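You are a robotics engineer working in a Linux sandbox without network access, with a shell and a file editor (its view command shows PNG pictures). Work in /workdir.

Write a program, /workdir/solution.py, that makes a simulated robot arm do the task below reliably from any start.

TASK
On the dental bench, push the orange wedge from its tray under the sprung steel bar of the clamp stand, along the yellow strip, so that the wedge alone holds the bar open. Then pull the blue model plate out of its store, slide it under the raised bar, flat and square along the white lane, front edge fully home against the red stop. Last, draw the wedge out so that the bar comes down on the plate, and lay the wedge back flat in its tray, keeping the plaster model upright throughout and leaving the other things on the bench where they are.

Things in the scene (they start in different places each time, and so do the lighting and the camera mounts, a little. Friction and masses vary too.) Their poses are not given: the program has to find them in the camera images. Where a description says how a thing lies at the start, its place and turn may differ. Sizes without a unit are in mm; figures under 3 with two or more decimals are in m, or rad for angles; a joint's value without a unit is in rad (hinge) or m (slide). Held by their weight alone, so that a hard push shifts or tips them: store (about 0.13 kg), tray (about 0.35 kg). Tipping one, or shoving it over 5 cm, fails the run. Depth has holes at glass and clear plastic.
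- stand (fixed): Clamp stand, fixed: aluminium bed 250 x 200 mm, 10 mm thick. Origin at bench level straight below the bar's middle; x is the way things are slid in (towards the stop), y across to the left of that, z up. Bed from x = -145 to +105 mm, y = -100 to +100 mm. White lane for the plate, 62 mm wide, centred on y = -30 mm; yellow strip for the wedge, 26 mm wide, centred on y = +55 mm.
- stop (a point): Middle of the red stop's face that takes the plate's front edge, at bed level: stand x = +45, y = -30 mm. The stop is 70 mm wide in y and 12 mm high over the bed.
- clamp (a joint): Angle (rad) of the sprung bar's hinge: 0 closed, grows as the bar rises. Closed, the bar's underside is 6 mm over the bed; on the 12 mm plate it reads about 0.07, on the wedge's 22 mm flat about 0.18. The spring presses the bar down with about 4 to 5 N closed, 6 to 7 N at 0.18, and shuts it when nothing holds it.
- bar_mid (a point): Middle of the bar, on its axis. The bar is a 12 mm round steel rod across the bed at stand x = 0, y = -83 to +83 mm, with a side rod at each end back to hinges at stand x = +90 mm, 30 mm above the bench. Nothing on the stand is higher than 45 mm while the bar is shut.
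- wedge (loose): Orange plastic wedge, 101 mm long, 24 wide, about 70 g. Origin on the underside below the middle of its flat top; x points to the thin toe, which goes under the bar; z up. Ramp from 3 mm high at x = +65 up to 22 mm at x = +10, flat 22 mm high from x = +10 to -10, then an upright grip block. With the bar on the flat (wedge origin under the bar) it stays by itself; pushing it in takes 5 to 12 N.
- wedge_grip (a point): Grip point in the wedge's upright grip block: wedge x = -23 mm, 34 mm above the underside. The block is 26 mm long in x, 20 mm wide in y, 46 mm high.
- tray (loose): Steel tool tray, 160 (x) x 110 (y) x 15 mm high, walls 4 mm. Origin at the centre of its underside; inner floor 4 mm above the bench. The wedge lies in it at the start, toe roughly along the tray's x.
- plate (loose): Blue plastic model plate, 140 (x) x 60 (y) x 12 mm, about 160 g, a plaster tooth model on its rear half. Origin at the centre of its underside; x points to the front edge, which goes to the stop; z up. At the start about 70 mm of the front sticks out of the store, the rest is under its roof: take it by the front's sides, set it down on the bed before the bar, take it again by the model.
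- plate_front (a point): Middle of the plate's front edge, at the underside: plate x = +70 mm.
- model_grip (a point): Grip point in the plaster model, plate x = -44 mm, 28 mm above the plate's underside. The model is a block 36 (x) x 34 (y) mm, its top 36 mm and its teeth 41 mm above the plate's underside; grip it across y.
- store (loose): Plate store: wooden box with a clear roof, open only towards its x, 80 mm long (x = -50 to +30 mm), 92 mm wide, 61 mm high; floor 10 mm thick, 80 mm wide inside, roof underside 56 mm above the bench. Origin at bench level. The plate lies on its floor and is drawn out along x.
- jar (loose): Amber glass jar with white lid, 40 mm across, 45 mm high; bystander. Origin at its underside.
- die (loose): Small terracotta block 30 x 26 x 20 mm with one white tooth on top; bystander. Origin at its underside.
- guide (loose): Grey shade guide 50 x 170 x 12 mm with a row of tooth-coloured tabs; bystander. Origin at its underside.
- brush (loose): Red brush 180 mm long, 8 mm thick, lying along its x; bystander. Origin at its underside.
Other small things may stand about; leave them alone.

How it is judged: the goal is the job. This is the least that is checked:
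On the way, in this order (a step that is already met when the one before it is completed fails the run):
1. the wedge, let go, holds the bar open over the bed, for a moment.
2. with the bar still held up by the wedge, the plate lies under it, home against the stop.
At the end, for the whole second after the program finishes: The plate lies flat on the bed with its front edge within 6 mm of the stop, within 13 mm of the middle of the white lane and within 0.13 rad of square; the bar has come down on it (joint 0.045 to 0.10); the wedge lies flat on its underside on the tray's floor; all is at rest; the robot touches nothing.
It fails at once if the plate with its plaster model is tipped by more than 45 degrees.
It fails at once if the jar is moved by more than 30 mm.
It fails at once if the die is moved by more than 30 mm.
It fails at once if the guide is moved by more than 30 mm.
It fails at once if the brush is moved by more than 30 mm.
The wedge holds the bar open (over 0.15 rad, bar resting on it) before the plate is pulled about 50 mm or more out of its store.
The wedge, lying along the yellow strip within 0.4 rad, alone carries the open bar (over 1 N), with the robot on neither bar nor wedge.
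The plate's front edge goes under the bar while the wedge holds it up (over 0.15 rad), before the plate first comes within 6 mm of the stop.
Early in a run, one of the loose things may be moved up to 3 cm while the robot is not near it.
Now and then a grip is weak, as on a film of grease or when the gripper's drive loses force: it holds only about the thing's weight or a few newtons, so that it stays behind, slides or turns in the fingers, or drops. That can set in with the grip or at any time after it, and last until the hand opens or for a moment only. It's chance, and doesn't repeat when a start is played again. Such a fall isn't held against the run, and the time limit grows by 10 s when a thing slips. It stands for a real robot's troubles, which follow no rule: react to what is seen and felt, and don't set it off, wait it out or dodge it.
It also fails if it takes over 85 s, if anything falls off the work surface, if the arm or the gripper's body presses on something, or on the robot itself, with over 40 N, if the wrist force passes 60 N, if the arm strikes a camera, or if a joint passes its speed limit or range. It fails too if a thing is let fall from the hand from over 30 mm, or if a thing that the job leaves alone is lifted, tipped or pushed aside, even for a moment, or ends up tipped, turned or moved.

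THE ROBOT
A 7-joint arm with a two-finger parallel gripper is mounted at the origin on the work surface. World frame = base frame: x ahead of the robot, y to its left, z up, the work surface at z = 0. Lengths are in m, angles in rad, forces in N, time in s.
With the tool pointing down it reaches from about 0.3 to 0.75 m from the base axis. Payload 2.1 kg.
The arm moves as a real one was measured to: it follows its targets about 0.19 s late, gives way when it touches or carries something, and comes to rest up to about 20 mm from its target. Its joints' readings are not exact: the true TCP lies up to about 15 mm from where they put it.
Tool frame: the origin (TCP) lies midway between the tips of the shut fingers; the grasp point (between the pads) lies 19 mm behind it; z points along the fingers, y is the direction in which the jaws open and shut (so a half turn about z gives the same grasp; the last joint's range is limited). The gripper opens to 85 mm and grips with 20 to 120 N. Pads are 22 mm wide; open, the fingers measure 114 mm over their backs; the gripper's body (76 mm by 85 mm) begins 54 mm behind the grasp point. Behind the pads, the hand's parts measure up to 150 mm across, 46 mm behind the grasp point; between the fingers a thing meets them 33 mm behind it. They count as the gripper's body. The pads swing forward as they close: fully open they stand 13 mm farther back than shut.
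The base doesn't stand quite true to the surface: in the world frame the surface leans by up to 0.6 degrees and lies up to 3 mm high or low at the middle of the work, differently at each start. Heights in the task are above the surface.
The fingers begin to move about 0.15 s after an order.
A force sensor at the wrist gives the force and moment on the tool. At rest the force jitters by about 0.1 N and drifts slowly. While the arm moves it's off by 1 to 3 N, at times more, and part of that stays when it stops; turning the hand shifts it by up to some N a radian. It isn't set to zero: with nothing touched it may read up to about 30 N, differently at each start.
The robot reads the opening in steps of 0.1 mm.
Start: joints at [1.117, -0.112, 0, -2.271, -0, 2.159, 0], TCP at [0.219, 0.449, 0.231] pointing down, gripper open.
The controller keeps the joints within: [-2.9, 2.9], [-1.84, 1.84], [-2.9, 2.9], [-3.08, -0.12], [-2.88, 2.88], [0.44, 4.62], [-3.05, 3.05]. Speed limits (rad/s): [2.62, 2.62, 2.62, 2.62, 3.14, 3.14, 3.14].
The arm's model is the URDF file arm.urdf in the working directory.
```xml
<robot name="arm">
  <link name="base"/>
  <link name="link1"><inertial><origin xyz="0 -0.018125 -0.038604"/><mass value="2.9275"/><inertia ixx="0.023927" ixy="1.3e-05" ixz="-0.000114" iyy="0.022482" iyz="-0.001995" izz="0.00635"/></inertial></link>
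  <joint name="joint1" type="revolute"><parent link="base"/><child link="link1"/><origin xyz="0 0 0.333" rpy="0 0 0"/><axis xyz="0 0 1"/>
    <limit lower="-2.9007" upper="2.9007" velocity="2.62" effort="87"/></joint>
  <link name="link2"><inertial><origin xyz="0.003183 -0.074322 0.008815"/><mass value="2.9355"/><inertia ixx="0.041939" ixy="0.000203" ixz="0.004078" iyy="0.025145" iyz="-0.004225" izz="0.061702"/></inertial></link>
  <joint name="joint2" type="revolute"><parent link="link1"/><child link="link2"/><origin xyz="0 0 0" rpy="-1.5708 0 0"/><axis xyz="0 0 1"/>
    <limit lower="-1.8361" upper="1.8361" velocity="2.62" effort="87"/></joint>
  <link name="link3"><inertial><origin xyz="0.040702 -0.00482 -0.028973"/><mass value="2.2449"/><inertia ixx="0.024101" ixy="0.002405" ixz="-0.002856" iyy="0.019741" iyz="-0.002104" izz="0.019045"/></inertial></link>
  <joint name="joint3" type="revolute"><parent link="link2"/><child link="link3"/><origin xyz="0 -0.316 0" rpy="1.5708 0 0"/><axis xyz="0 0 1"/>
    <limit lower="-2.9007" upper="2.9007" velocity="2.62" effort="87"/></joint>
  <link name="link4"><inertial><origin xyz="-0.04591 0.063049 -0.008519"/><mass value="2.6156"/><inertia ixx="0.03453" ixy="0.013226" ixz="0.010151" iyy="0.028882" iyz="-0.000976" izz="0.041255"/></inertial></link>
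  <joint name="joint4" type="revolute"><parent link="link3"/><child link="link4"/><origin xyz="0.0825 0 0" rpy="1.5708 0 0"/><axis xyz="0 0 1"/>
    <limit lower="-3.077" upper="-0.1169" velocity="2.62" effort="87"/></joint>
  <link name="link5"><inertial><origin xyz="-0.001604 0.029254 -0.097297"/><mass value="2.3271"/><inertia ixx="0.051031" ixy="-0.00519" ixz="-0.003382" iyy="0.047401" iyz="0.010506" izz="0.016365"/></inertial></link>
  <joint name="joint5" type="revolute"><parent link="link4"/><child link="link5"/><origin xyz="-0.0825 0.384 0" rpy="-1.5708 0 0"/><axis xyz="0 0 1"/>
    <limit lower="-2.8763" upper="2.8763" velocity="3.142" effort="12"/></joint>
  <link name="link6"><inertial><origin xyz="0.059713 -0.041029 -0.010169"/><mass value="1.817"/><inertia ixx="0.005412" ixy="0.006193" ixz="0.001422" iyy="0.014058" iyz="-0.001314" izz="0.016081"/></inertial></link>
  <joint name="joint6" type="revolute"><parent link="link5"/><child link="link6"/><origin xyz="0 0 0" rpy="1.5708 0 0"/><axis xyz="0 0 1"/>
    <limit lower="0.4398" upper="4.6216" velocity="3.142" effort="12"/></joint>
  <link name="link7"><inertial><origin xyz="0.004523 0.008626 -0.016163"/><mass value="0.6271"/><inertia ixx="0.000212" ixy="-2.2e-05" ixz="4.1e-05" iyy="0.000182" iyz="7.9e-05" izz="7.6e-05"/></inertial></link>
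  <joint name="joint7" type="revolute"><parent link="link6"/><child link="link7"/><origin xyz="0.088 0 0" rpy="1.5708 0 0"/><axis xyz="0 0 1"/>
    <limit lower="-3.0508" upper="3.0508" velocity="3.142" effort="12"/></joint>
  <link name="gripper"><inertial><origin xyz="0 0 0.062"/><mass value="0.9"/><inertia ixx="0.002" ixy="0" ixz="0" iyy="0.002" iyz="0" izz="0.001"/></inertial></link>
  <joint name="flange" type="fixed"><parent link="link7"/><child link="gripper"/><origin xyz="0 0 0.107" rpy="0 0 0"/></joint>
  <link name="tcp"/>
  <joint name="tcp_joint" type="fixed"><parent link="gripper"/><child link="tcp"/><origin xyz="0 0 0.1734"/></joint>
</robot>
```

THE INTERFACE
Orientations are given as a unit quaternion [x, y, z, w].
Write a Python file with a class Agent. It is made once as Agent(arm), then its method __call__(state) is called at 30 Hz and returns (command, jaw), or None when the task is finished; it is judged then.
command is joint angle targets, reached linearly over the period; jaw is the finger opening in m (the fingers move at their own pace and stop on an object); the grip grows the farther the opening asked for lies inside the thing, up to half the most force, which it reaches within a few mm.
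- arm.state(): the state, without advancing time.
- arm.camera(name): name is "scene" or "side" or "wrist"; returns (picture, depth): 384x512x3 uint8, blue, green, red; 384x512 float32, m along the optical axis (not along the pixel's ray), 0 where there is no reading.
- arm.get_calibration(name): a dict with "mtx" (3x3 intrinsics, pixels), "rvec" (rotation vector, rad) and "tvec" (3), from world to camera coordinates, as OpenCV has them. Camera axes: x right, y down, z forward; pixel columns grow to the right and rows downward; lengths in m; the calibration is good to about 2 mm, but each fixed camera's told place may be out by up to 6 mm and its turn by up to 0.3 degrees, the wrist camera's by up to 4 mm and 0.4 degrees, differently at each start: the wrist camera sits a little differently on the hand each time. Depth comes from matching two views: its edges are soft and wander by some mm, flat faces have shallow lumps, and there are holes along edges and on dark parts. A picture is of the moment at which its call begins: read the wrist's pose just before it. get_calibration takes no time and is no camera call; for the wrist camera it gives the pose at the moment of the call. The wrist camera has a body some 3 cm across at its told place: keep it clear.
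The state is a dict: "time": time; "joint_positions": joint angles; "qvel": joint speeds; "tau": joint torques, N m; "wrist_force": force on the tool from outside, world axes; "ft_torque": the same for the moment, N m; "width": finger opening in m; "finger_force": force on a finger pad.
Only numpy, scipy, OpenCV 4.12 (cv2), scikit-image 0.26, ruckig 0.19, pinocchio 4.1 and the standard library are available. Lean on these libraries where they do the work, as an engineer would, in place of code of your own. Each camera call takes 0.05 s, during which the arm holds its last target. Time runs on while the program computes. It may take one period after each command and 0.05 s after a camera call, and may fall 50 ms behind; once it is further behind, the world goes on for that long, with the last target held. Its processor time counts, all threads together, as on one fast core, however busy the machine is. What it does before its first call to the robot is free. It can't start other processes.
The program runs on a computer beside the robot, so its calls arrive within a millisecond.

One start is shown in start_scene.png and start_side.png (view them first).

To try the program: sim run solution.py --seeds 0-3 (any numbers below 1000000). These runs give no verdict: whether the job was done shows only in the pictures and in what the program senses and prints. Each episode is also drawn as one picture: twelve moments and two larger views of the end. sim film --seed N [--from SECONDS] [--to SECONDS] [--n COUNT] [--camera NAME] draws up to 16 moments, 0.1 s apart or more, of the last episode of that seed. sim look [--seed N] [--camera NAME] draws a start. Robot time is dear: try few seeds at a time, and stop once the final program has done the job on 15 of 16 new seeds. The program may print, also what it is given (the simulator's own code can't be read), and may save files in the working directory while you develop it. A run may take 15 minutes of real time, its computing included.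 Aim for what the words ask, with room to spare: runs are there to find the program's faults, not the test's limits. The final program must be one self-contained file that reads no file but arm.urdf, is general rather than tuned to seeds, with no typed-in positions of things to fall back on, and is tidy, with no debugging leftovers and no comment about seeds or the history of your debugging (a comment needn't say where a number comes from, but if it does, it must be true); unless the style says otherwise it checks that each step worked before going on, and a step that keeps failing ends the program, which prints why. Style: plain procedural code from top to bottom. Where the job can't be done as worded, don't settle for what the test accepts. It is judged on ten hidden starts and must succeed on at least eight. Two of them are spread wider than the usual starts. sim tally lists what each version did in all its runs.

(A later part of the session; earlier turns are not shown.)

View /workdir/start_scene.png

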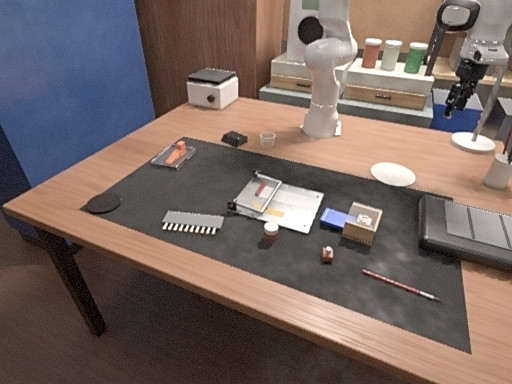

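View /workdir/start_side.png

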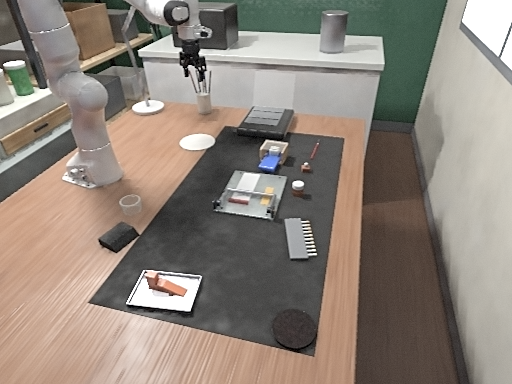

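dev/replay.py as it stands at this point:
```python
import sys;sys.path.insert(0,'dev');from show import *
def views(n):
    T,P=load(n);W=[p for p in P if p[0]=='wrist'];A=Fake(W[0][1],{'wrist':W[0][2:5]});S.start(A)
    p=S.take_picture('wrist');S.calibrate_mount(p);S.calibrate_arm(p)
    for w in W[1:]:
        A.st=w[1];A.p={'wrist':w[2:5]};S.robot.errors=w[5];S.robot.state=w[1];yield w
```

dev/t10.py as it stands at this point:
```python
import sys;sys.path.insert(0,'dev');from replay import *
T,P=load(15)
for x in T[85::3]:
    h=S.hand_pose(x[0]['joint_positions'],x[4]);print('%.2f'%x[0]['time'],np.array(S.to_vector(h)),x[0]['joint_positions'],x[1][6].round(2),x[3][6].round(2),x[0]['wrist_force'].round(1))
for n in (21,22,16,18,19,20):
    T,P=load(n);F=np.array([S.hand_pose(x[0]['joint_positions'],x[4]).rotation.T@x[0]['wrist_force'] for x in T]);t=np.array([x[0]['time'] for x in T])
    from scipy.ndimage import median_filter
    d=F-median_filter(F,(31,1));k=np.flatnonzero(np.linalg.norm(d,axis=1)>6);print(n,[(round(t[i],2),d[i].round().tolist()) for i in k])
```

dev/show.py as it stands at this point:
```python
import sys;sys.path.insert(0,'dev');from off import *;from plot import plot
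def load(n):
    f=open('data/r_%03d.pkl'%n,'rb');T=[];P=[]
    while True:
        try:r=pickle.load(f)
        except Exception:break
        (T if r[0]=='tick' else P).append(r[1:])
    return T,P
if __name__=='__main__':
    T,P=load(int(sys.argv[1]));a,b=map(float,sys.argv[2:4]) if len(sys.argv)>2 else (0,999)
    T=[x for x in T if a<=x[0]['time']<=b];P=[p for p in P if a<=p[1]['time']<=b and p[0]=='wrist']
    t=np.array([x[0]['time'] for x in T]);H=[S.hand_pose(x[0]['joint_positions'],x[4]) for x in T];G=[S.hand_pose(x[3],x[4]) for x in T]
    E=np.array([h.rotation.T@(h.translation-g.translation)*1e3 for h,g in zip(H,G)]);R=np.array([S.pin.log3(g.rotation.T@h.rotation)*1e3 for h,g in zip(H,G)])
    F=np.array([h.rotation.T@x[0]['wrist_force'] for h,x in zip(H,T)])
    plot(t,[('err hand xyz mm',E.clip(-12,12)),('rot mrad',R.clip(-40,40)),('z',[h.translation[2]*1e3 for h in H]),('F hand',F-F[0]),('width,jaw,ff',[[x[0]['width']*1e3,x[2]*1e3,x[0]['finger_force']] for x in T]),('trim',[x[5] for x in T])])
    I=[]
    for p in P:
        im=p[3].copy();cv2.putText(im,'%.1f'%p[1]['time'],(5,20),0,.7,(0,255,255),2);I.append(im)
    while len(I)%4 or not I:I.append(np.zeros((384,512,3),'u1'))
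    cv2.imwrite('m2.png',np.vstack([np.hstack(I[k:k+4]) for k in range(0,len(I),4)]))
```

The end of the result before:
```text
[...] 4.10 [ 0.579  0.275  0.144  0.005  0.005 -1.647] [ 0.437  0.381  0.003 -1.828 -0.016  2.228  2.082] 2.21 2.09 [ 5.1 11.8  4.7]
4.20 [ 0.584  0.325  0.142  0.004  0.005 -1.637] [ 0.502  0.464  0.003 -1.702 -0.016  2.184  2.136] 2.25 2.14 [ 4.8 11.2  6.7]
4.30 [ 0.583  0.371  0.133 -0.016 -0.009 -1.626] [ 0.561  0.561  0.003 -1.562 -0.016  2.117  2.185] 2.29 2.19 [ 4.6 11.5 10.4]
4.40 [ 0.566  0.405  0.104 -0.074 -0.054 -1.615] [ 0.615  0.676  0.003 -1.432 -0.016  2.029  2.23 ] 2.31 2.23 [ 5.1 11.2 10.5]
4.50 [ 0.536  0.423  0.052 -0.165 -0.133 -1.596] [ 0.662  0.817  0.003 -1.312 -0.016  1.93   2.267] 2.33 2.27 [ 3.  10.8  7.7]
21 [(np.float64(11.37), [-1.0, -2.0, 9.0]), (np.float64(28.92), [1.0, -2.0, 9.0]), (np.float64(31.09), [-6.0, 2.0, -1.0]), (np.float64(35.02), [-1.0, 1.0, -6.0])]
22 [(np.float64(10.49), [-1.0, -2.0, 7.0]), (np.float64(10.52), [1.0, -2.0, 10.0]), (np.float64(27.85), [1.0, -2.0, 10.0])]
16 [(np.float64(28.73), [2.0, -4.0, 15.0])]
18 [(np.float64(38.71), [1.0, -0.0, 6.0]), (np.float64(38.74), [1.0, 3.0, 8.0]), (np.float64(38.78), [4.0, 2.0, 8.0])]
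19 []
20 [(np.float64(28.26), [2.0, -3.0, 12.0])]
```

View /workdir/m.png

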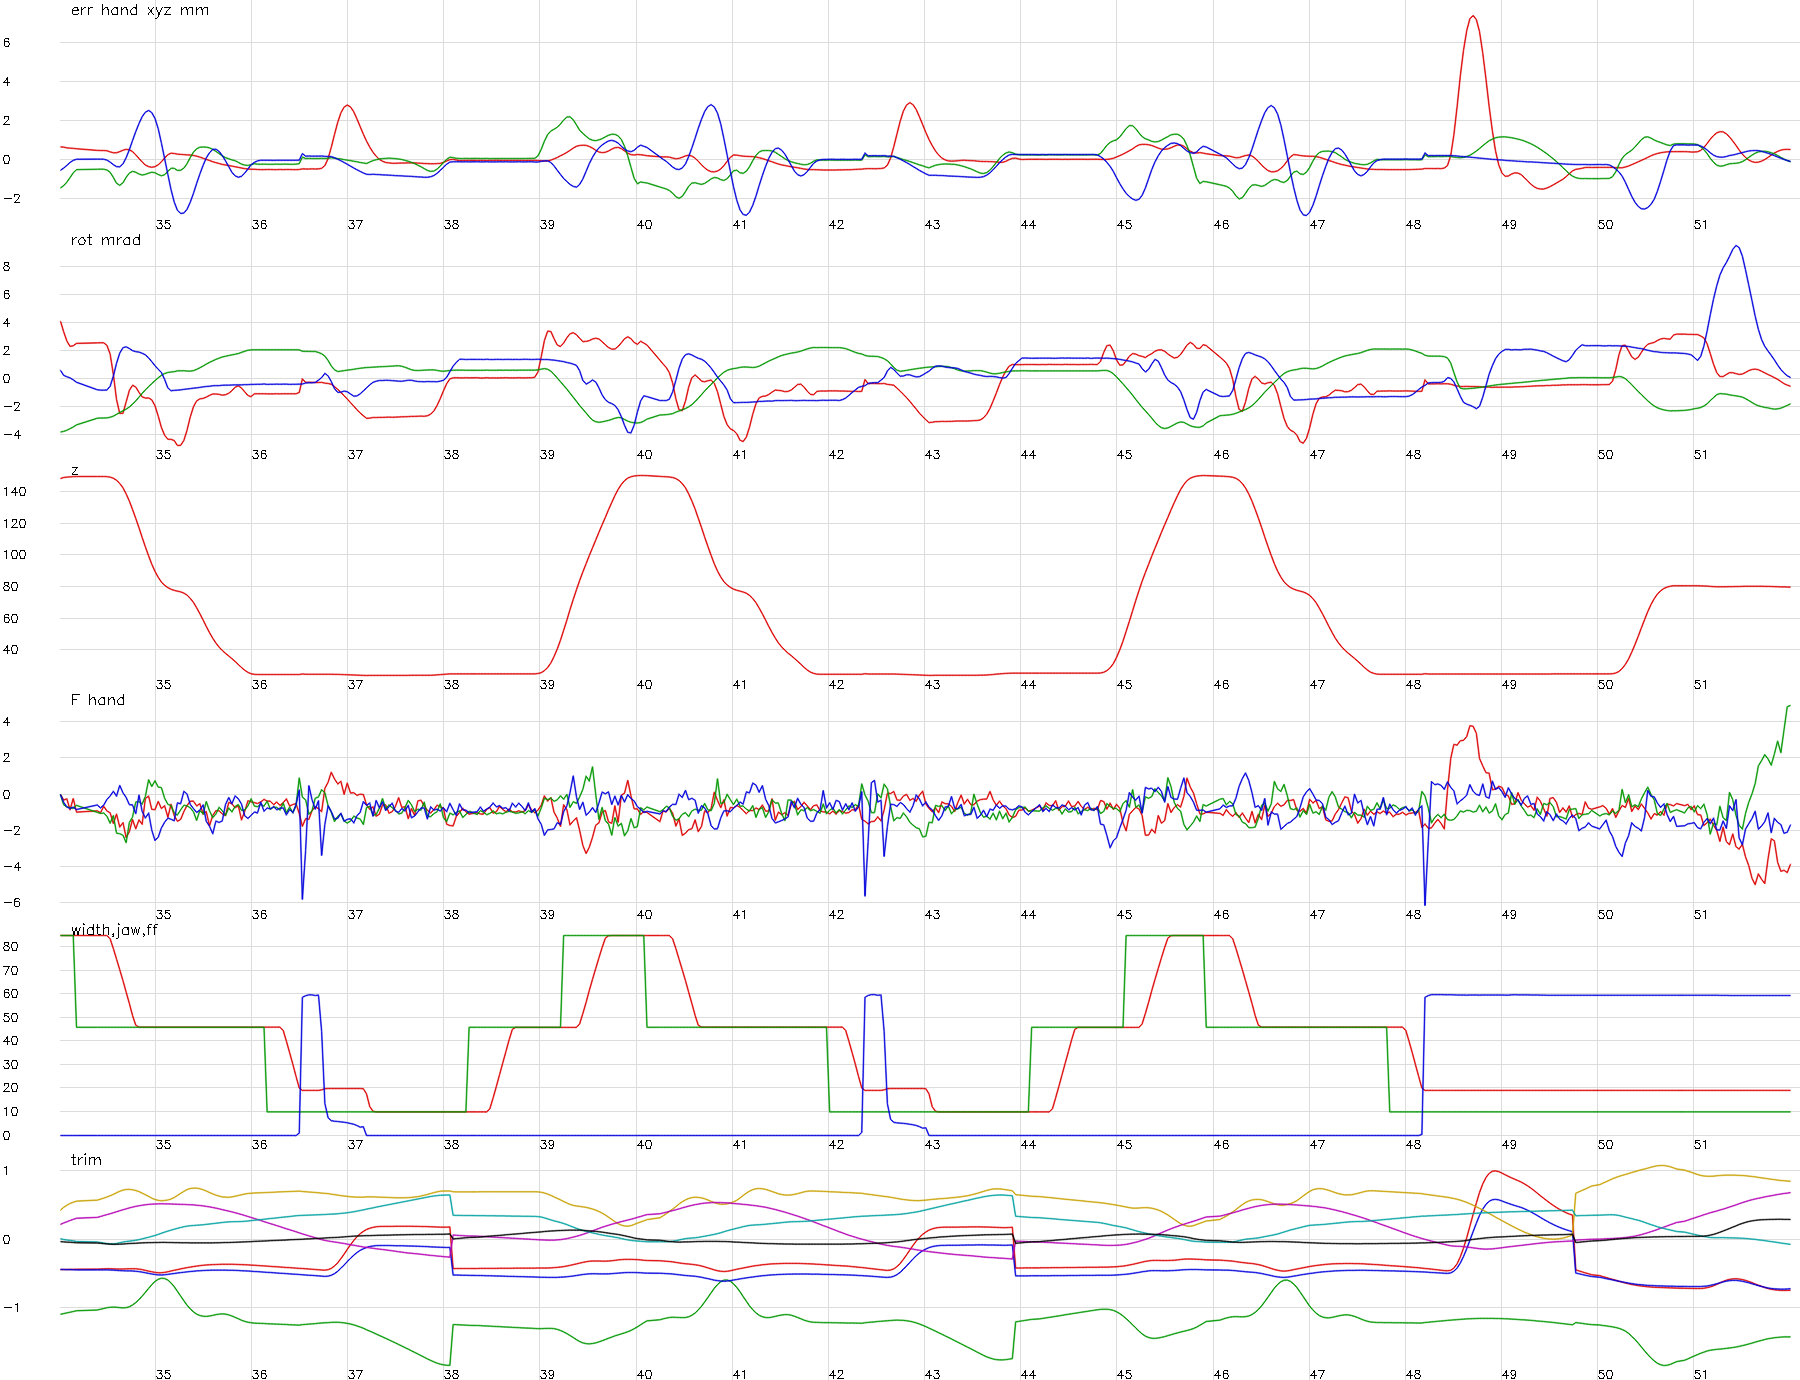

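```bash
cd /workdir; cat > dev/t10.py <<'E'
import sys;sys.path.insert(0,'dev');from replay import *
T,P=load(15)
for x in T[-24::2]:
    print('%.2f'%x[0]['time'],'q',x[0]['joint_positions'][[1,3,5]],'cmd',x[1][[1,3,5]],'plan',x[3][[1,3,5]],x[0]['qvel'][[1,3,5]],np.array(S.to_vector(S.hand_pose(x[3],x[4])))[:3])
for n in (15,9):
    T,P=load(n);S.start(Fake(P[1][1],{p[0]:p[2:5] for p in P[:3]}));b=S.survey();S.scene.stored=S.spot_plate(b);print(pv(S.scene.stored),pv(S.spot_wedge(b)))
    raised=b.points[b.points[:,2]>.016]
    for bl in S.blobs(S.coloured(b,S.ORANGE,12,62),1):
        print(len(bl),bl.mean(0),(np.linalg.norm(raised[:,:2]-bl[:,:2].mean(0),axis=1)<.06).sum(),np.ptp(bl,axis=0))
o=[]
for p in P[1:3]:
    im=p[3];d=im.copy();d[S.has_colour(S.SimpleNamespace(hsv=cv2.cvtColor(cv2.blur(im,(2,2)),cv2.COLOR_BGR2HSV)),S.ORANGE)]=(0,255,0);o+=[im,d]
cv2.imwrite('m.png',cv2.resize(np.vstack([np.hstack(o[:2]),np.hstack(o[2:])]),None,fx=1.7,fy=1.7))
E
python3 dev/t10.py
```

View /workdir/m.png

```text
3.80 q [ 0.193 -2.091  2.304] cmd [ 0.369 -1.846  2.215] plan [ 0.193 -2.094  2.307] [ 0.473  0.615 -0.146] [0.561 0.125 0.149]
3.87 q [ 0.227 -2.046  2.293] cmd [ 0.422 -1.769  2.191] plan [ 0.227 -2.049  2.296] [ 0.546  0.728 -0.19 ] [0.564 0.159 0.148]
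3.93 q [ 0.266 -1.994  2.279] cmd [ 0.48  -1.681  2.163] plan [ 0.265 -1.997  2.281] [ 0.61   0.843 -0.239] [0.568 0.192 0.146]
4.00 q [ 0.308 -1.933  2.261] cmd [ 0.545 -1.582  2.13 ] plan [ 0.308 -1.936  2.264] [ 0.675  0.962 -0.293] [0.572 0.225 0.145]
4.07 q [ 0.356 -1.865  2.24 ] cmd [ 0.617 -1.468  2.091] plan [ 0.356 -1.868  2.242] [ 0.742  1.087 -0.354] [0.576 0.259 0.143]
4.13 q [ 0.407 -1.788  2.214] cmd [ 0.699 -1.336  2.044] plan [ 0.408 -1.79   2.216] [ 0.815  1.226 -0.421] [0.58  0.292 0.142]
4.20 q [ 0.464 -1.702  2.184] cmd [ 0.795 -1.178  1.988] plan [ 0.466 -1.703  2.186] [ 0.894  1.37  -0.507] [0.584 0.325 0.14 ]
4.27 q [ 0.527 -1.609  2.143] cmd [ 0.911 -0.973  1.928] plan [ 0.529 -1.604  2.149] [ 0.982  1.395 -0.709] [0.588 0.359 0.139]
4.33 q [ 0.596 -1.517  2.09 ] cmd [ 1.043 -0.715  1.852] plan [ 0.6   -1.49   2.106] [ 1.105  1.332 -0.854] [0.591 0.392 0.138]
4.40 q [ 0.676 -1.432  2.029] cmd [ 1.211 -0.37   1.751] plan [ 0.68  -1.358  2.054] [ 1.294  1.236 -0.95 ] [0.595 0.425 0.136]
4.47 q [ 0.768 -1.351  1.965] cmd [1.535 0.25  1.577] plan [ 0.773 -1.203  1.991] [ 1.445  1.18  -0.988] [0.599 0.458 0.135]
4.53 q [ 0.867 -1.274  1.891] cmd [ 0.732 -0.716  1.704] plan [ 0.88  -1.018  1.913] [ 1.541  1.161 -1.29 ] [0.603 0.488 0.133]
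[510.    216.     10.     -1.047] [611.534 575.773   0.     -1.587]
50 [0.157 0.634 0.041] 438 [0.044 0.01  0.046]
151 [ 0.231 -0.302  0.02 ] 586 [0.085 0.125 0.019]
100 [ 0.422 -0.559  0.019] 1296 [0.127 0.12  0.015]
129 [ 0.501 -0.361  0.026] 371 [0.084 0.053 0.036]
238 [0.542 0.26  0.031] 452 [0.067 0.071 0.039]
294 [0.612 0.576 0.022] 1239 [0.01  0.121 0.019]
42 [0.751 0.051 0.018] 85 [0.017 0.019 0.012]
[516.    204.     10.     -1.222] [ 502.458 -358.375    0.      -2.863]
58 [0.138 0.638 0.039] 401 [0.126 0.029 0.047]
133 [ 0.233 -0.306  0.02 ] 539 [0.098 0.12  0.018]
107 [ 0.411 -0.559  0.019] 1459 [0.142 0.109 0.015]
130 [ 0.502 -0.358  0.026] 346 [0.087 0.053 0.037]
252 [0.541 0.262 0.031] 457 [0.074 0.073 0.04 ]
304 [0.612 0.575 0.022] 1263 [0.009 0.12  0.022]
44 [0.75  0.05  0.018] 76 [0.021 0.02  0.012]
```

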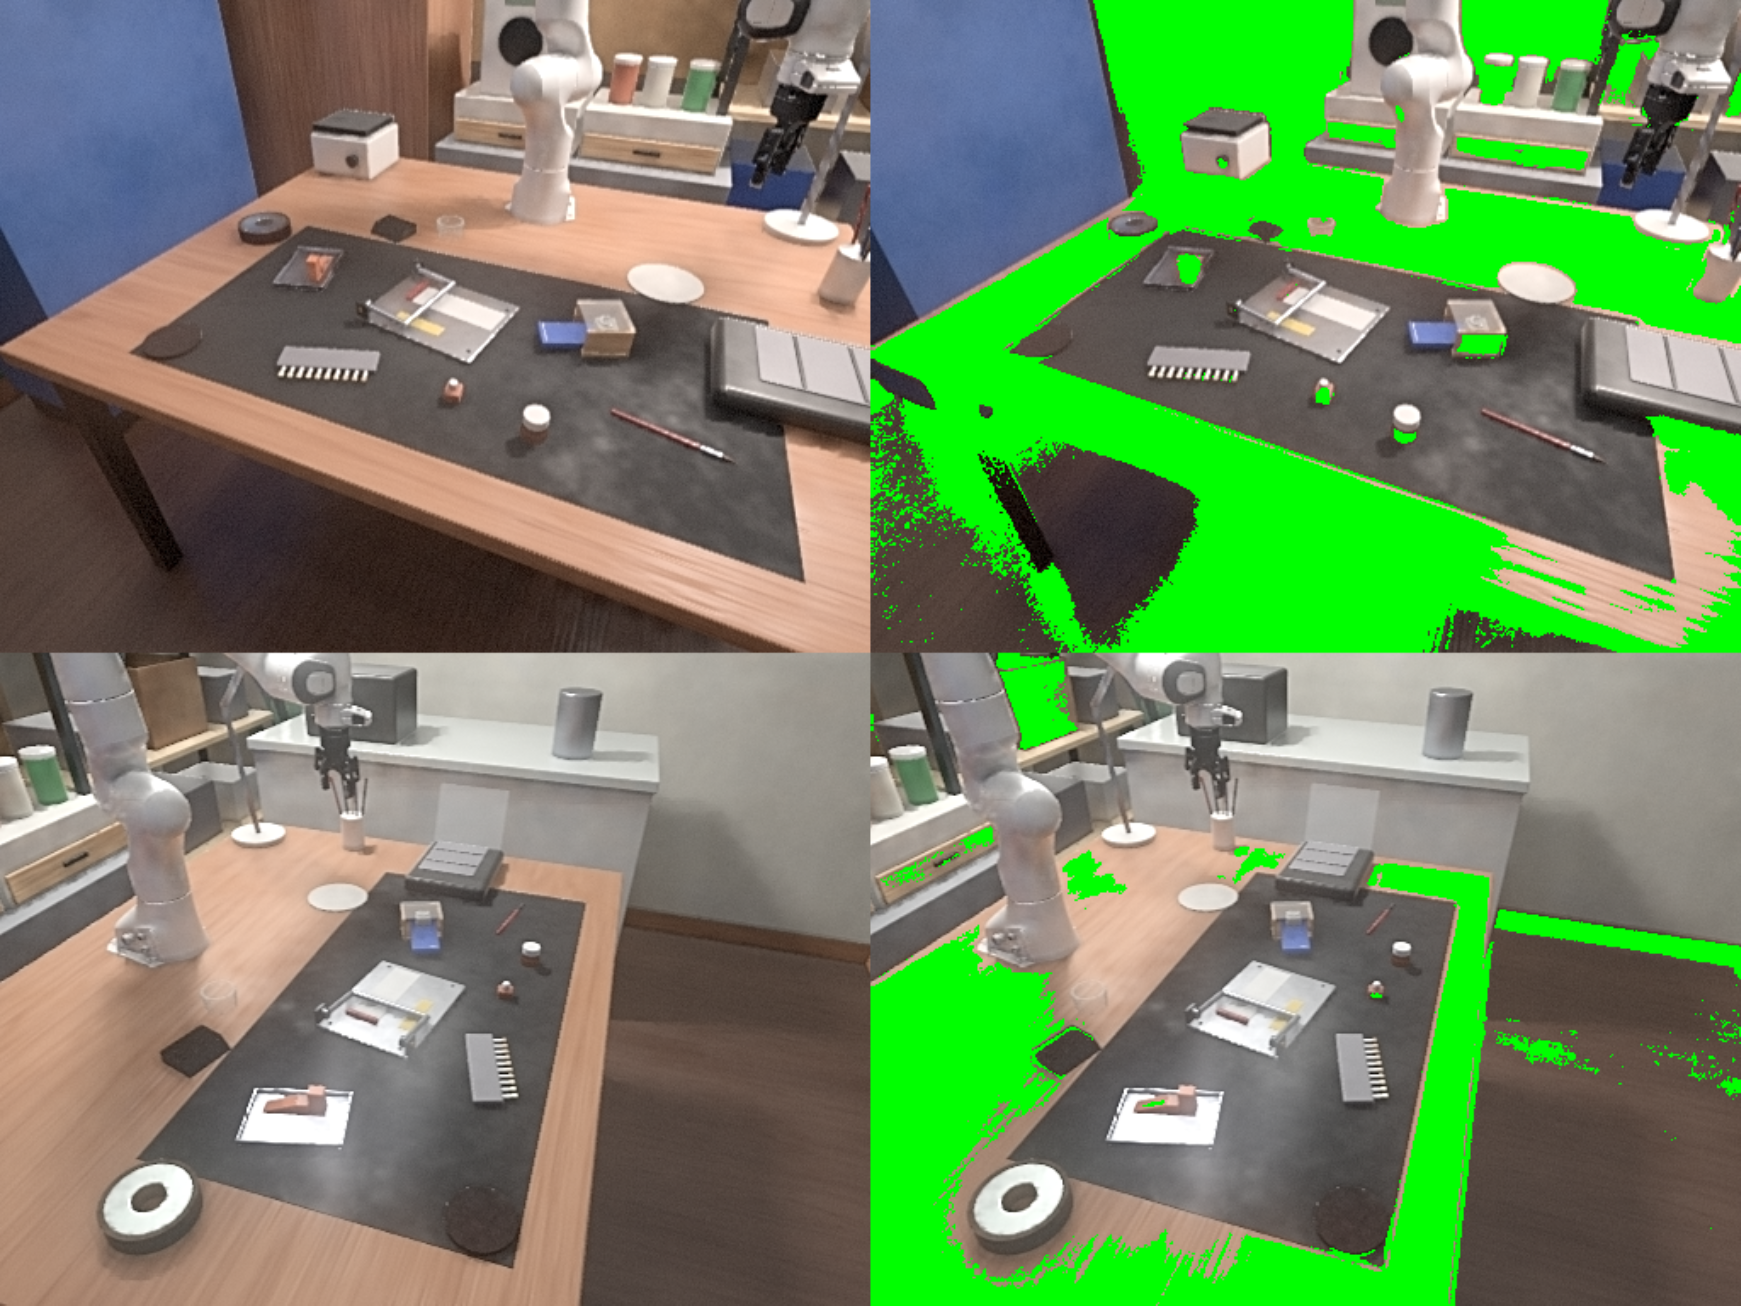

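```bash
cd /workdir; cat > dev/t11.py <<'E'
import sys;sys.path.insert(0,'dev');from replay import *
for n in map(int,sys.argv[1:]):
    T,P=load(n);t=np.array([x[0]['time'] for x in T]);v=np.array([x[0]['qvel'] for x in T]);c=np.array([x[1]-x[0]['joint_positions'] for x in T])
    E=np.array([(S.hand_pose(x[0]['joint_positions'],x[4]).translation-S.hand_pose(x[3],x[4]).translation)*1e3 for x in T]);e=np.linalg.norm(E,axis=1)
    print(n,abs(v).max(0).round(2),'lead',abs(c).max(0).round(2),'err %.1f at %.1f'%(e.max(),t[e.argmax()]),'zmin %.1f at %.1f'%(E[:,2].min(),t[E[:,2].argmin()]))
E
python3 dev/t11.py $(seq 16 22); python3 dev/show.py 18 36 42
```

View /workdir/m.png

```text
16 [0.69 0.6  0.04 0.55 0.26 0.54 2.13] lead [0.15 0.19 0.02 0.16 0.06 0.15 0.49] err 8.4 at 36.4 zmin -3.3 at 7.8
17 [1.19 0.79 0.01 0.88 0.24 0.72 1.81] lead [0.27 0.25 0.02 0.28 0.07 0.18 0.42] err 7.4 at 48.7 zmin -5.2 at 8.9
18 [1.09 1.05 0.04 1.56 0.21 0.72 2.44] lead [0.24 0.33 0.03 0.6  0.05 0.19 0.64] err 84.8 at 38.6 zmin -34.7 at 39.0
19 [0.83 0.74 0.04 1.09 0.28 0.56 2.19] lead [0.17 0.25 0.03 0.33 0.07 0.14 0.5 ] err 9.5 at 36.6 zmin -4.3 at 8.1
20 [0.85 0.57 0.02 0.81 0.2  0.54 2.36] lead [0.19 0.2  0.02 0.26 0.05 0.14 0.59] err 7.0 at 13.2 zmin -3.6 at 8.3
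21 [0.79 0.61 0.03 0.82 0.22 0.61 2.25] lead [0.18 0.19 0.02 0.25 0.06 0.16 0.52] err 9.7 at 13.1 zmin -3.3 at 37.3
22 [1.15 0.65 0.02 0.72 0.25 0.56 2.44] lead [0.25 0.2  0.03 0.23 0.07 0.15 0.69] err 9.4 at 12.2 zmin -3.1 at 0.7
```

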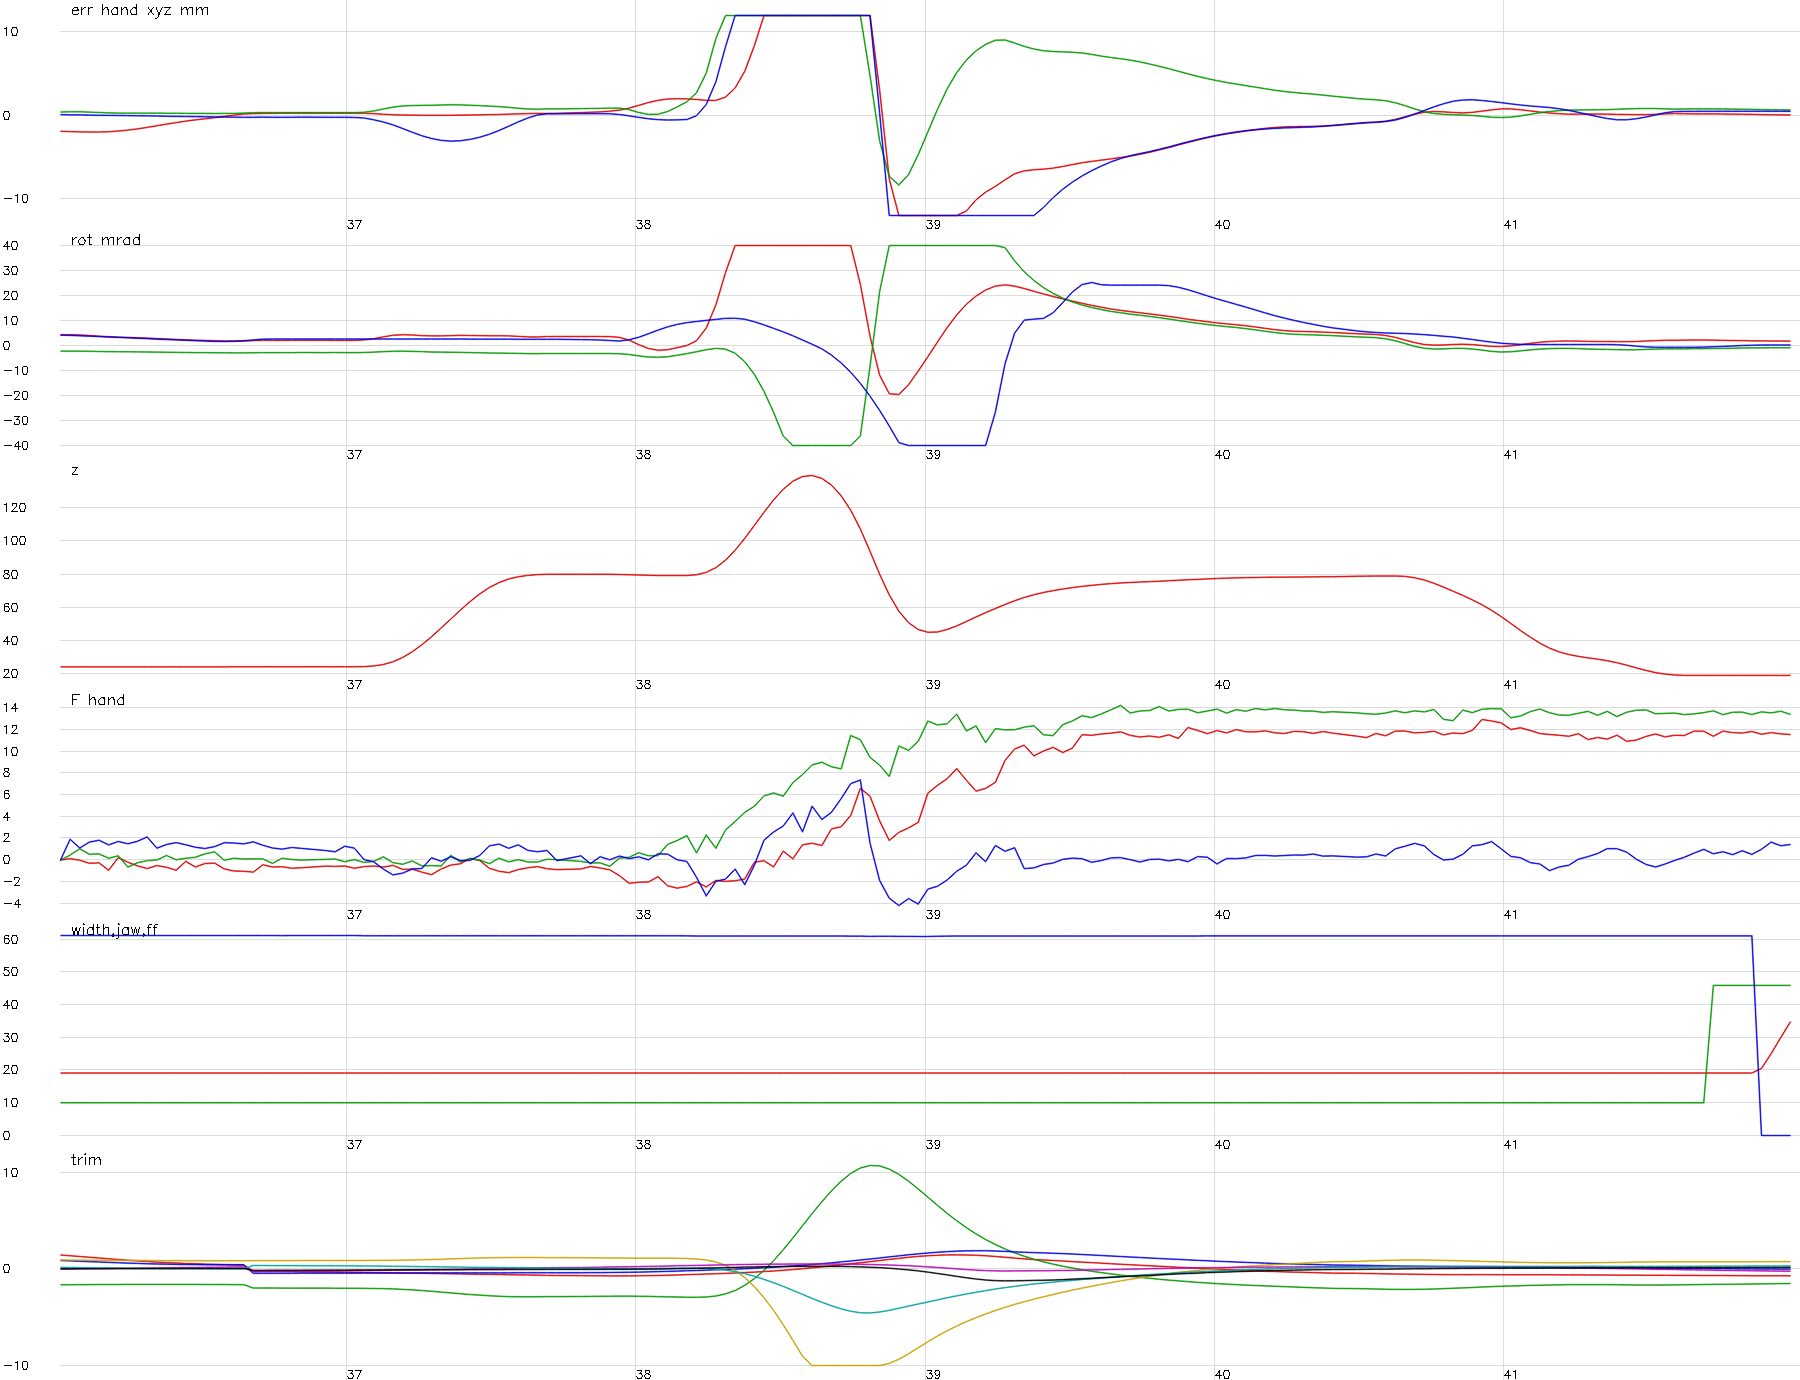

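```bash
cd /workdir; sed -n '/^# -* kinematics/,/^# -* pictures/p' solution.py; sed -n '/^# -* looking for things/,$p' solution.py
```

```text
# ---------------------------------------------------------------- kinematics
# robot.errors holds what calibration has found: joint offsets (7), the wrist
# camera's turn on the hand (3), and the bench's lean (2) and height (1).


def base_pose(errors):
    return pin.SE3(pin.exp3(np.r_[errors[10:12], 0]), np.array([0, 0, errors[12]]))


def hand_pose(joints, errors):
    pin.framesForwardKinematics(MODEL, DATA, joints + errors[:7])
    return base_pose(errors) * DATA.oMf[TCP] * TCP_TO_HAND


def camera_pose(joints, errors):
    turn = pin.exp3(errors[7:10])
    return hand_pose(joints, errors) * pin.SE3(turn, PAD_TOP - turn @ PAD_TOP) * robot.mount


def hand_now():
    return hand_pose(robot.state["joint_positions"], robot.errors)


def jacobian(joints, link):
    return pin.computeFrameJacobian(MODEL, DATA, joints, link, pin.LOCAL_WORLD_ALIGNED)


def solve_joints(pose, joints):
    joints = joints.copy()
    for _ in range(3):
        now = hand_pose(joints, robot.errors)
        miss = np.r_[pose.translation - now.translation, pin.log3(pose.rotation @ now.rotation.T)]
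        reach = jacobian(joints, TCP)[:, IK_JOINTS]
        joints[IK_JOINTS] += np.linalg.solve(reach.T @ reach + 1e-5 * np.eye(6), reach.T @ miss)
    return np.clip(joints, MODEL.lowerPositionLimit + 0.05, MODEL.upperPositionLimit - 0.05)


def to_vector(pose):
    """Position, roll, pitch and yaw, the yaw taken on the side that the last joint can reach."""
    roll, pitch, yaw = pin.rpy.matrixToRpy(pose.rotation)
    bearing = np.arctan2(pose.translation[1], pose.translation[0])
    turn = (yaw - bearing + np.pi) % (2 * np.pi) - np.pi
    return [*pose.translation, roll, pitch, bearing + np.clip(turn, -2.93, 2.93)]


def from_vector(vector):
    return pin.SE3(pin.rpy.rpyToMatrix(*vector[3:]), np.array(vector[:3]))


# ---------------------------------------------------------------- motion


def command(joints):
    """The target that makes the soft, sticky arm follow the planned joint angles."""
    plan = robot.plan
    plan.append(joints)
    speed = (plan[-1] - plan[-3]) / (2 * DT)
    acceleration = (plan[-1] - 2 * plan[-2] + plan[-3]) / DT**2
    # A command takes effect a little over three periods after it is given.
    miss = 0.7 * plan[-5] + 0.3 * plan[-6] - robot.state["joint_positions"]
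    speed_miss = (plan[-5] - plan[-6]) / DT - robot.state["qvel"]
    flange = jacobian(joints, FLANGE)
    spring = JOINT_SPRING + flange.T @ FLANGE_SPRING @ flange
    damper = JOINT_DAMPER + flange.T @ FLANGE_DAMPER @ flange
    inertia = pin.crba(MODEL, DATA, joints) + ROTOR_INERTIA
    robot.trim = np.clip(robot.trim + 2.5 * DT * spring @ miss, -TRIM_LIMIT, TRIM_LIMIT)
    torque = (inertia @ acceleration + damper @ speed + robot.trim
              + FRICTION * np.tanh((speed + 2 * miss) / 0.01))
    return plan[-2] + 0.4 * miss + 0.06 * speed_miss + np.linalg.solve(spring, torque), robot.jaw


def wait(seconds):
    for _ in range(round(seconds / DT)):
        yield command(robot.plan[-1])


def replan_from_rest():
    robot.path.current_position = to_vector(hand_pose(robot.plan[-1], robot.errors))
    robot.path.current_velocity = robot.path.current_acceleration = [0.0] * 6


def halt():
    """Give up the rest of the plan and stay where the hand really is."""
    robot.plan.extend([robot.state["joint_positions"]] * robot.plan.maxlen)
    replan_from_rest()


def force():
    return np.mean(robot.forces, axis=0)


def move(goal, speed=FAST, blend=0.0, limit=25.0):
    """Move the hand to a pose, or to within `blend` of it, so that the next move rounds the corner.

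    Halts and returns False if the force on the hand changes by more than `limit`.
    """
    path, step, start_force = robot.path, OutputParameter(6), force()
    start_yaw = path.current_position[5]
    path.target_position = to_vector(goal)
    path.max_velocity = [speed] * 3 + [0.8, 0.8, 1.5]
    path.max_acceleration = [1.2 if speed > SLOW else 0.5] * 3 + [2.0, 2.0, 3.5]
    path.max_jerk = [6.0] * 3 + [15.0] * 3
    while True:
        result = robot.planner.update(path, step)
        step.pass_to_input(path)
        yield command(solve_joints(from_vector(step.new_position), robot.plan[-1]))
        drift = 15 * abs(step.new_position[5] - start_yaw)  # turning shifts the sensor's zero
        if np.linalg.norm(force() - start_force) > limit + drift:
            halt()
            return False
        if result != Result.Working or np.linalg.norm(step.new_position[:3] - goal.translation) < blend:
            return True


def settle(tolerance=1.0 * MM, patience=0.8):
    """Wait until the hand has caught up with the plan."""
    yield from wait(0.17)
    goal = hand_pose(robot.plan[-1], robot.errors).translation
    for _ in range(round(patience / DT)):
        still = np.abs(robot.state["qvel"]).max() < 0.03
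        if still and np.linalg.norm(hand_now().translation - goal) < tolerance:
            return
        yield from wait(DT)


def at_height(pose, z):
    return pin.SE3(pose.rotation, np.r_[pose.translation[:2], z])


def planned_hand():
    return from_vector(robot.path.current_position)


def travel(goal, height, speed=FAST):
    """Rise to at least `height`, cross over, and come to the goal."""
    here = planned_hand()
    if here.translation[2] < height - 5 * MM:
        yield from move(at_height(here, max(height + 15 * MM, goal.translation[2])), speed,
                        blend=max(15 * MM, goal.translation[2] - height))
    if goal.translation[2] < height - 5 * MM:
        yield from move(at_height(goal, height), speed, blend=10 * MM)
    if not (yield from move(goal, speed)):
        raise Failure("the hand ran into something")


def set_jaw(opening):
    """Move the fingers and wait until they have stopped."""
    robot.jaw = opening
    yield from wait(0.23)
    for _ in range(45):
        before = robot.state["width"]
        yield from wait(2 * DT)
        if abs(robot.state["width"] - before) < 0.3 * MM:
            return


# ---------------------------------------------------------------- pictures
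# ---------------------------------------------------------------- looking for things


def level(pose):
    return frame(*pose.translation[:2], 0.0, yaw_of(pose))


def look_from(pose):
    robot.jaw = OPEN
    yield from travel(pose, CLEAR)
    return (yield from look())


def look_at_stand():
    view = yield from look_from(level(scene.stand) * shift(-55, 10, 150))
    scene.stand = find_stand(view, scene.stand)
    return view


def locate(guess, viewpoint, find, spot):
    """Find a thing with the wrist camera; if it is not at the guess, ask the fixed cameras where to look."""
    for tries_left in (2, 1, 0):
        if guess is None:
            guess = spot(survey())
        if over_stand(guess):
            view = yield from look_at_stand()
        else:
            view = yield from look_from(level(guess) * viewpoint)
        try:
            pose = find(view)
        except Failure:
            if not tries_left:
                raise
            guess = None
            continue
        x, y, _, yaw, _ = offset(pose, guess)
        well_seen = over_stand(pose) if over_stand(guess) else np.hypot(x, y) < 45 and abs(yaw) < 0.7
        if well_seen or not tries_left:
            return view, pose
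        guess = pose


def locate_wedge(guess):
    return locate(guess, shift(10, 0, 130), find_wedge, spot_wedge)


def locate_plate(guess):
    return locate(guess, shift(40, 0, 130), find_plate, spot_plate)


# ---------------------------------------------------------------- handling things


def holding(grip):
    return abs(robot.state["width"] - grip.width) < 3 * MM


def grasp(pose, grip):
    """Come down on a thing and grip it; return whether it is in the hand."""
    hand = pose * grip.hand
    robot.jaw = grip.opening
    yield from move(at_height(hand, CLEAR), blend=8 * MM)
    if not ((yield from move(hand * shift(z=15), BRISK, blend=8 * MM, limit=8))
            and (yield from move(hand, SLOW, limit=8))):
        report("the fingers met something on the way down")
        return False
    yield from settle()
    yield from set_jaw(grip.width - 10 * MM)
    if not holding(grip):
        report(f"the fingers closed to {robot.state['width'] / MM:.0f} mm instead of {grip.width / MM:.0f}")
    return holding(grip)


def release(grip):
    yield from set_jaw(grip.opening)
    yield from move(at_height(planned_hand(), CLEAR + 20 * MM), blend=25 * MM)


def set_down(hand):
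    """Lower the hand to a pose, or until what it holds touches down."""
    if (yield from move(frame(z=12 * MM) * hand, BRISK, blend=6 * MM, limit=6)):
        yield from move(frame(z=0.3 * MM) * hand, SLOW, limit=4)
    yield from settle(patience=0.4)


def slide(hand, speed, limit=25.0):
    """Push or pull along the hand's x until it gets to the pose or is stopped, then stop pushing."""
    trim = robot.trim
    direction = np.sign(offset(hand, planned_hand())[0])
    if (yield from move(hand, speed, limit=limit)):
        for _ in range(30):
            if direction * offset(hand, hand_now())[0] < 1:
                break
            yield from wait(DT)
    robot.trim = trim


def put_down_slipped(picture, place):
    """Stand a wedge that has moved in the fingers on a place, tilting the hand to make up for it."""
    hand = find_hand_on_wedge(picture)
    if hand is not None:
        pitch = np.clip(pin.rpy.matrixToRpy(hand.rotation)[1], -0.6, 0.6)
        report(f"slipped to {np.round(offset(hand, BLOCK_GRIP.hand), 2).tolist()}")
        hand = place * frame(*(hand * shift(z=19)).translation, pitch=pitch) * shift(z=-19)
        yield from move(at_height(hand, planned_hand().translation[2]), BRISK)
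        yield from set_down(hand)


def carry_wedge(origin, place, find_place):
    """Carry the gripped wedge to a place, which is found anew from above it, and set it down.

    Returns whether it got there firmly held, and where to look for it (None if it fell on the way).
    """
    yield from move(at_height(planned_hand(), CLEAR))
    yield from settle(3 * MM)
    picture = take_picture("wrist")
    if not held_as_gripped(picture, BLOCK_GRIP):
        yield from put_down_slipped(picture, origin)
        return False, origin
    yield from move(at_height(place * BLOCK_GRIP.hand, CLEAR))
    view = yield from look()
    place = find_place(view)
    if not held_as_gripped(view, BLOCK_GRIP):
        yield from put_down_slipped(view, place)
        return False, place if holding(BLOCK_GRIP) else None
    yield from move(at_height(place * BLOCK_GRIP.hand, CLEAR - 20 * MM), BRISK, blend=10 * MM, limit=6)
    yield from set_down(place * BLOCK_GRIP.hand)
    return holding(BLOCK_GRIP), place


def find_strip(view):
    scene.stand = fit_top(view, BED, fit_edges(view, BED, scene.stand, (16, 8, 5)))
    return scene.stand * WEDGE_BEFORE_BAR


def find_tray_middle(view):
    scene.tray = find_tray(view, scene.tray, 0.3)
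    return scene.tray * WEDGE_IN_TRAY


def carry_height(bench, start, end):
    """A height for the plate's underside that clears the bed and whatever stands between two poses."""
    points = bench.points[bench.points[..., 2] > 12 * MM]
    own = transform(scene.stored.inverse(), points)
    on_stand = transform(scene.stand.inverse(), points)
    points = points[((own[:, 0] > 90 * MM) | (np.abs(own[:, 1]) > 65 * MM))
                    & (top_of(BED.blocks, on_stand[:, :2]) == 0)]
    swept = np.zeros(len(points), bool)
    for share in np.linspace(0, 1, 12):
        x, y, _ = transform(pin.SE3.Interpolate(level(start), level(end), share).inverse(), points).T
        swept |= (np.abs(x) < 80 * MM) & (np.abs(y) < 60 * MM)
    return np.percentile(points[swept, 2], 95) + 15 * MM if swept.sum() > 15 else 18 * MM


def take_weight(weight):
    robot.trim = robot.trim + weight * jacobian(robot.plan[-1], TCP)[2]


def carry_plate(bench, start, grip):
    """Bring the gripped plate low over the bench into line with the lane and set it down before the bar."""
    place = scene.stand * PLATE_BEFORE_BAR
    entry = place * shift(-40)
    height = carry_height(bench, start, entry)
    report(f"carry height {height / MM:.0f}")
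    for pose, blend in ((level(start), 4 * MM), (entry, 12 * MM)):
        if not (yield from move(at_height(pose, height) * grip.hand, BRISK, blend=blend, limit=10)):
            return False
    if holding(grip):
        yield from set_down(place * grip.hand)
    return holding(grip)


# ---------------------------------------------------------------- the job


def find_the_way():
    picture = take_picture("wrist")
    calibrate_mount(picture)
    calibrate_arm(picture)
    bench = survey()
    scene.stand, scene.stored = spot_stand(bench), spot_plate(bench)
    wedge = spot_wedge(bench)
    yield from look_at_stand()
    view, wedge = yield from locate_wedge(wedge)
    tray = find_tray(view, wedge * WEDGE_IN_TRAY.inverse(), 0.7)
    facing_base = tray.rotation[:, 0] @ tray.translation < 0
    scene.tray = tray * frame(yaw=np.pi) if facing_base else tray
    return wedge


def wedge_bar_open(wedge):
    for _ in range(TRIES):
        guess = wedge
        if (yield from grasp(wedge, BLOCK_GRIP)):
            on_strip = lies_at(wedge, scene.stand * WEDGE_BEFORE_BAR * shift(40), 52, 6, 0.15)
            if not on_strip:
                on_strip, guess = yield from carry_wedge(wedge, scene.stand * WEDGE_BEFORE_BAR, find_strip)
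            if on_strip:
                guess = scene.stand * WEDGE_UNDER_BAR
                yield from slide(guess * BLOCK_GRIP.hand * shift(z=0.3), 0.04)
        yield from release(BLOCK_GRIP)
        view, wedge = yield from locate_wedge(guess)
        report(f"wedge {np.round(offset(wedge, scene.stand * WEDGE_UNDER_BAR), 2).tolist()}")
        if lies_at(wedge, scene.stand * WEDGE_UNDER_BAR * shift(2), 7, 6, 0.15):
            angle = bar_angle(view, scene.stand)
            if angle > 0.16:
                report(f"the wedge holds the bar open at {angle:.2f} rad")
                return
    raise Failure("the wedge could not be pushed under the bar")


def fetch_plate(bench, plate):
    """Draw the plate out of the store by its front and lay it before the bar; return where to look for it."""
    if not (yield from grasp(plate, FRONT_GRIP)):
        return plate
    take_weight(PLATE_WEIGHT)
    # Nose up, the front clears the stand's bed while the model stays below the roof.
    lifted = at_height(level(plate), scene.stored.translation[2] + 3.5 * MM) * frame(pitch=-0.03)
    drawn = frame(*lifted.rotation[:2, 0] * (90 - offset(plate, scene.stored)[0]) * MM) * lifted
    yield from move(lifted * FRONT_GRIP.hand, SLOW)
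    yield from settle(patience=0.5)
    if not (yield from move(drawn * FRONT_GRIP.hand, 0.08, limit=8)):
        report("the plate caught on something")
        return hand_now() * FRONT_GRIP.hand.inverse()
    yield from settle(2 * MM)
    if not held_as_gripped(take_picture("wrist"), FRONT_GRIP):
        return pin.SE3.Interpolate(plate, drawn, 0.5)
    arrived = yield from carry_plate(bench, drawn, FRONT_GRIP)
    return scene.stand * PLATE_BEFORE_BAR if arrived else None


def push_plate_home(bench, plate):
    """Take the plate by the model and slide it to the stop; return where to look for it."""
    if not (yield from grasp(plate, MODEL_GRIP)):
        return plate
    start, home = scene.stand * PLATE_BEFORE_BAR, scene.stand * PLATE_HOME
    if lies_at(plate, start * shift(25), 45, 15, 0.25):
        squared = start * shift(min(offset(plate, start)[0], 50))
        yield from move(squared * MODEL_GRIP.hand * shift(z=0.3), SLOW, limit=10)
    elif not (yield from carry_plate(bench, plate, MODEL_GRIP)):
        return None
    if (yield from move(home * MODEL_GRIP.hand * shift(-5, 0, 0.3), SLOW, blend=3 * MM, limit=10)):
        yield from slide(home * MODEL_GRIP.hand * shift(5, 0, 0.3), 0.015, limit=4)
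    return home


def seat_plate():
    bench = survey()
    _, plate = yield from locate_plate(spot_plate(bench))
    scene.stored = plate
    for _ in range(TRIES + 1):
        x, y, *_ = offset(plate, scene.stored)
        if x < 75 and abs(y) < 50:
            guess = yield from fetch_plate(bench, plate)
            yield from release(FRONT_GRIP)
        else:
            guess = yield from push_plate_home(bench, plate)
            yield from release(MODEL_GRIP)
        view, plate = yield from locate_plate(guess)
        report(f"plate {np.round(offset(plate, scene.stand * PLATE_HOME), 2).tolist()}")
        if over_stand(plate) and bar_angle(view, scene.stand) < 0.15:
            raise Failure("the bar came down before the plate was home")
        if lies_at(plate, scene.stand * PLATE_HOME, 2.5, 5, 0.05):
            report("the plate is home against the stop")
            return find_wedge(view)
    raise Failure("the plate could not be brought home")


def return_wedge(wedge):
    for _ in range(TRIES):
        guess = wedge
        if (yield from grasp(wedge, BLOCK_GRIP)):
            clear = True
            if lies_at(wedge, scene.stand * WEDGE_BEFORE_BAR * shift(50), 47, 20, 0.4):
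                wedge = guess = scene.stand * WEDGE_BEFORE_BAR
                yield from slide(wedge * BLOCK_GRIP.hand * shift(z=0.3), SLOW)
                yield from settle(3 * MM)
                clear = held_as_gripped(take_picture("wrist"), BLOCK_GRIP)
            if clear:
                _, guess = yield from carry_wedge(wedge, scene.tray * WEDGE_IN_TRAY, find_tray_middle)
        yield from release(BLOCK_GRIP)
        view, wedge = yield from locate_wedge(guess)
        if np.linalg.norm(wedge.translation - scene.tray.translation) < 60 * MM:
            find_tray_middle(view)
        report(f"wedge {np.round(offset(wedge, scene.tray * WEDGE_IN_TRAY), 2).tolist()}")
        if lies_at(wedge, scene.tray * WEDGE_IN_TRAY, 20, 20, 0.3):
            report("the wedge lies in its tray")
            return
    raise Failure("the wedge could not be put back in its tray")


def check_clamp():
    view = yield from look_at_stand()
    angle, plate = bar_angle(view, scene.stand), find_plate(view)
    x, y, _, yaw, _ = offset(plate, scene.stand * PLATE_HOME)
    state = f"bar at {angle:.3f} rad, plate {-x:.1f} mm from the stop, {y:.1f} mm and {yaw:.3f} rad off the lane"
    if not (0.045 < angle < 0.10 and lies_at(plate, scene.stand * PLATE_HOME, 4, 8, 0.08)):
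        raise Failure(f"the plate is not clamped as it should be: {state}")
    report(f"done: {state}")


def job():
    wedge = yield from find_the_way()
    yield from wedge_bar_open(wedge)
    wedge = yield from seat_plate()
    yield from return_wedge(wedge)
    yield from check_clamp()


def start(arm):
    robot.arm = arm
    robot.state = arm.state()
    robot.errors = np.zeros(13)
    robot.certainty = np.diag(1 / np.array([0.01] * 7 + [0.004] * 3 + [0.006, 0.006, 0.004]))
    robot.plan = deque([robot.state["joint_positions"]] * 6, maxlen=6)
    robot.forces = deque(maxlen=3)
    robot.trim = np.zeros(7)
    robot.jaw = OPEN
    robot.planner = Ruckig(6, DT)
    robot.path = InputParameter(6)
    robot.path.synchronization = Synchronization.Phase


class Agent:
    def __init__(self, arm):
        start(arm)
        self.commands = job()

    def __call__(self, state):
        robot.state = state
        robot.forces.append(state["wrist_force"])
        try:
            return next(self.commands, None)
        except Failure as failure:
            report(f"giving up: {failure}")
            return None
```

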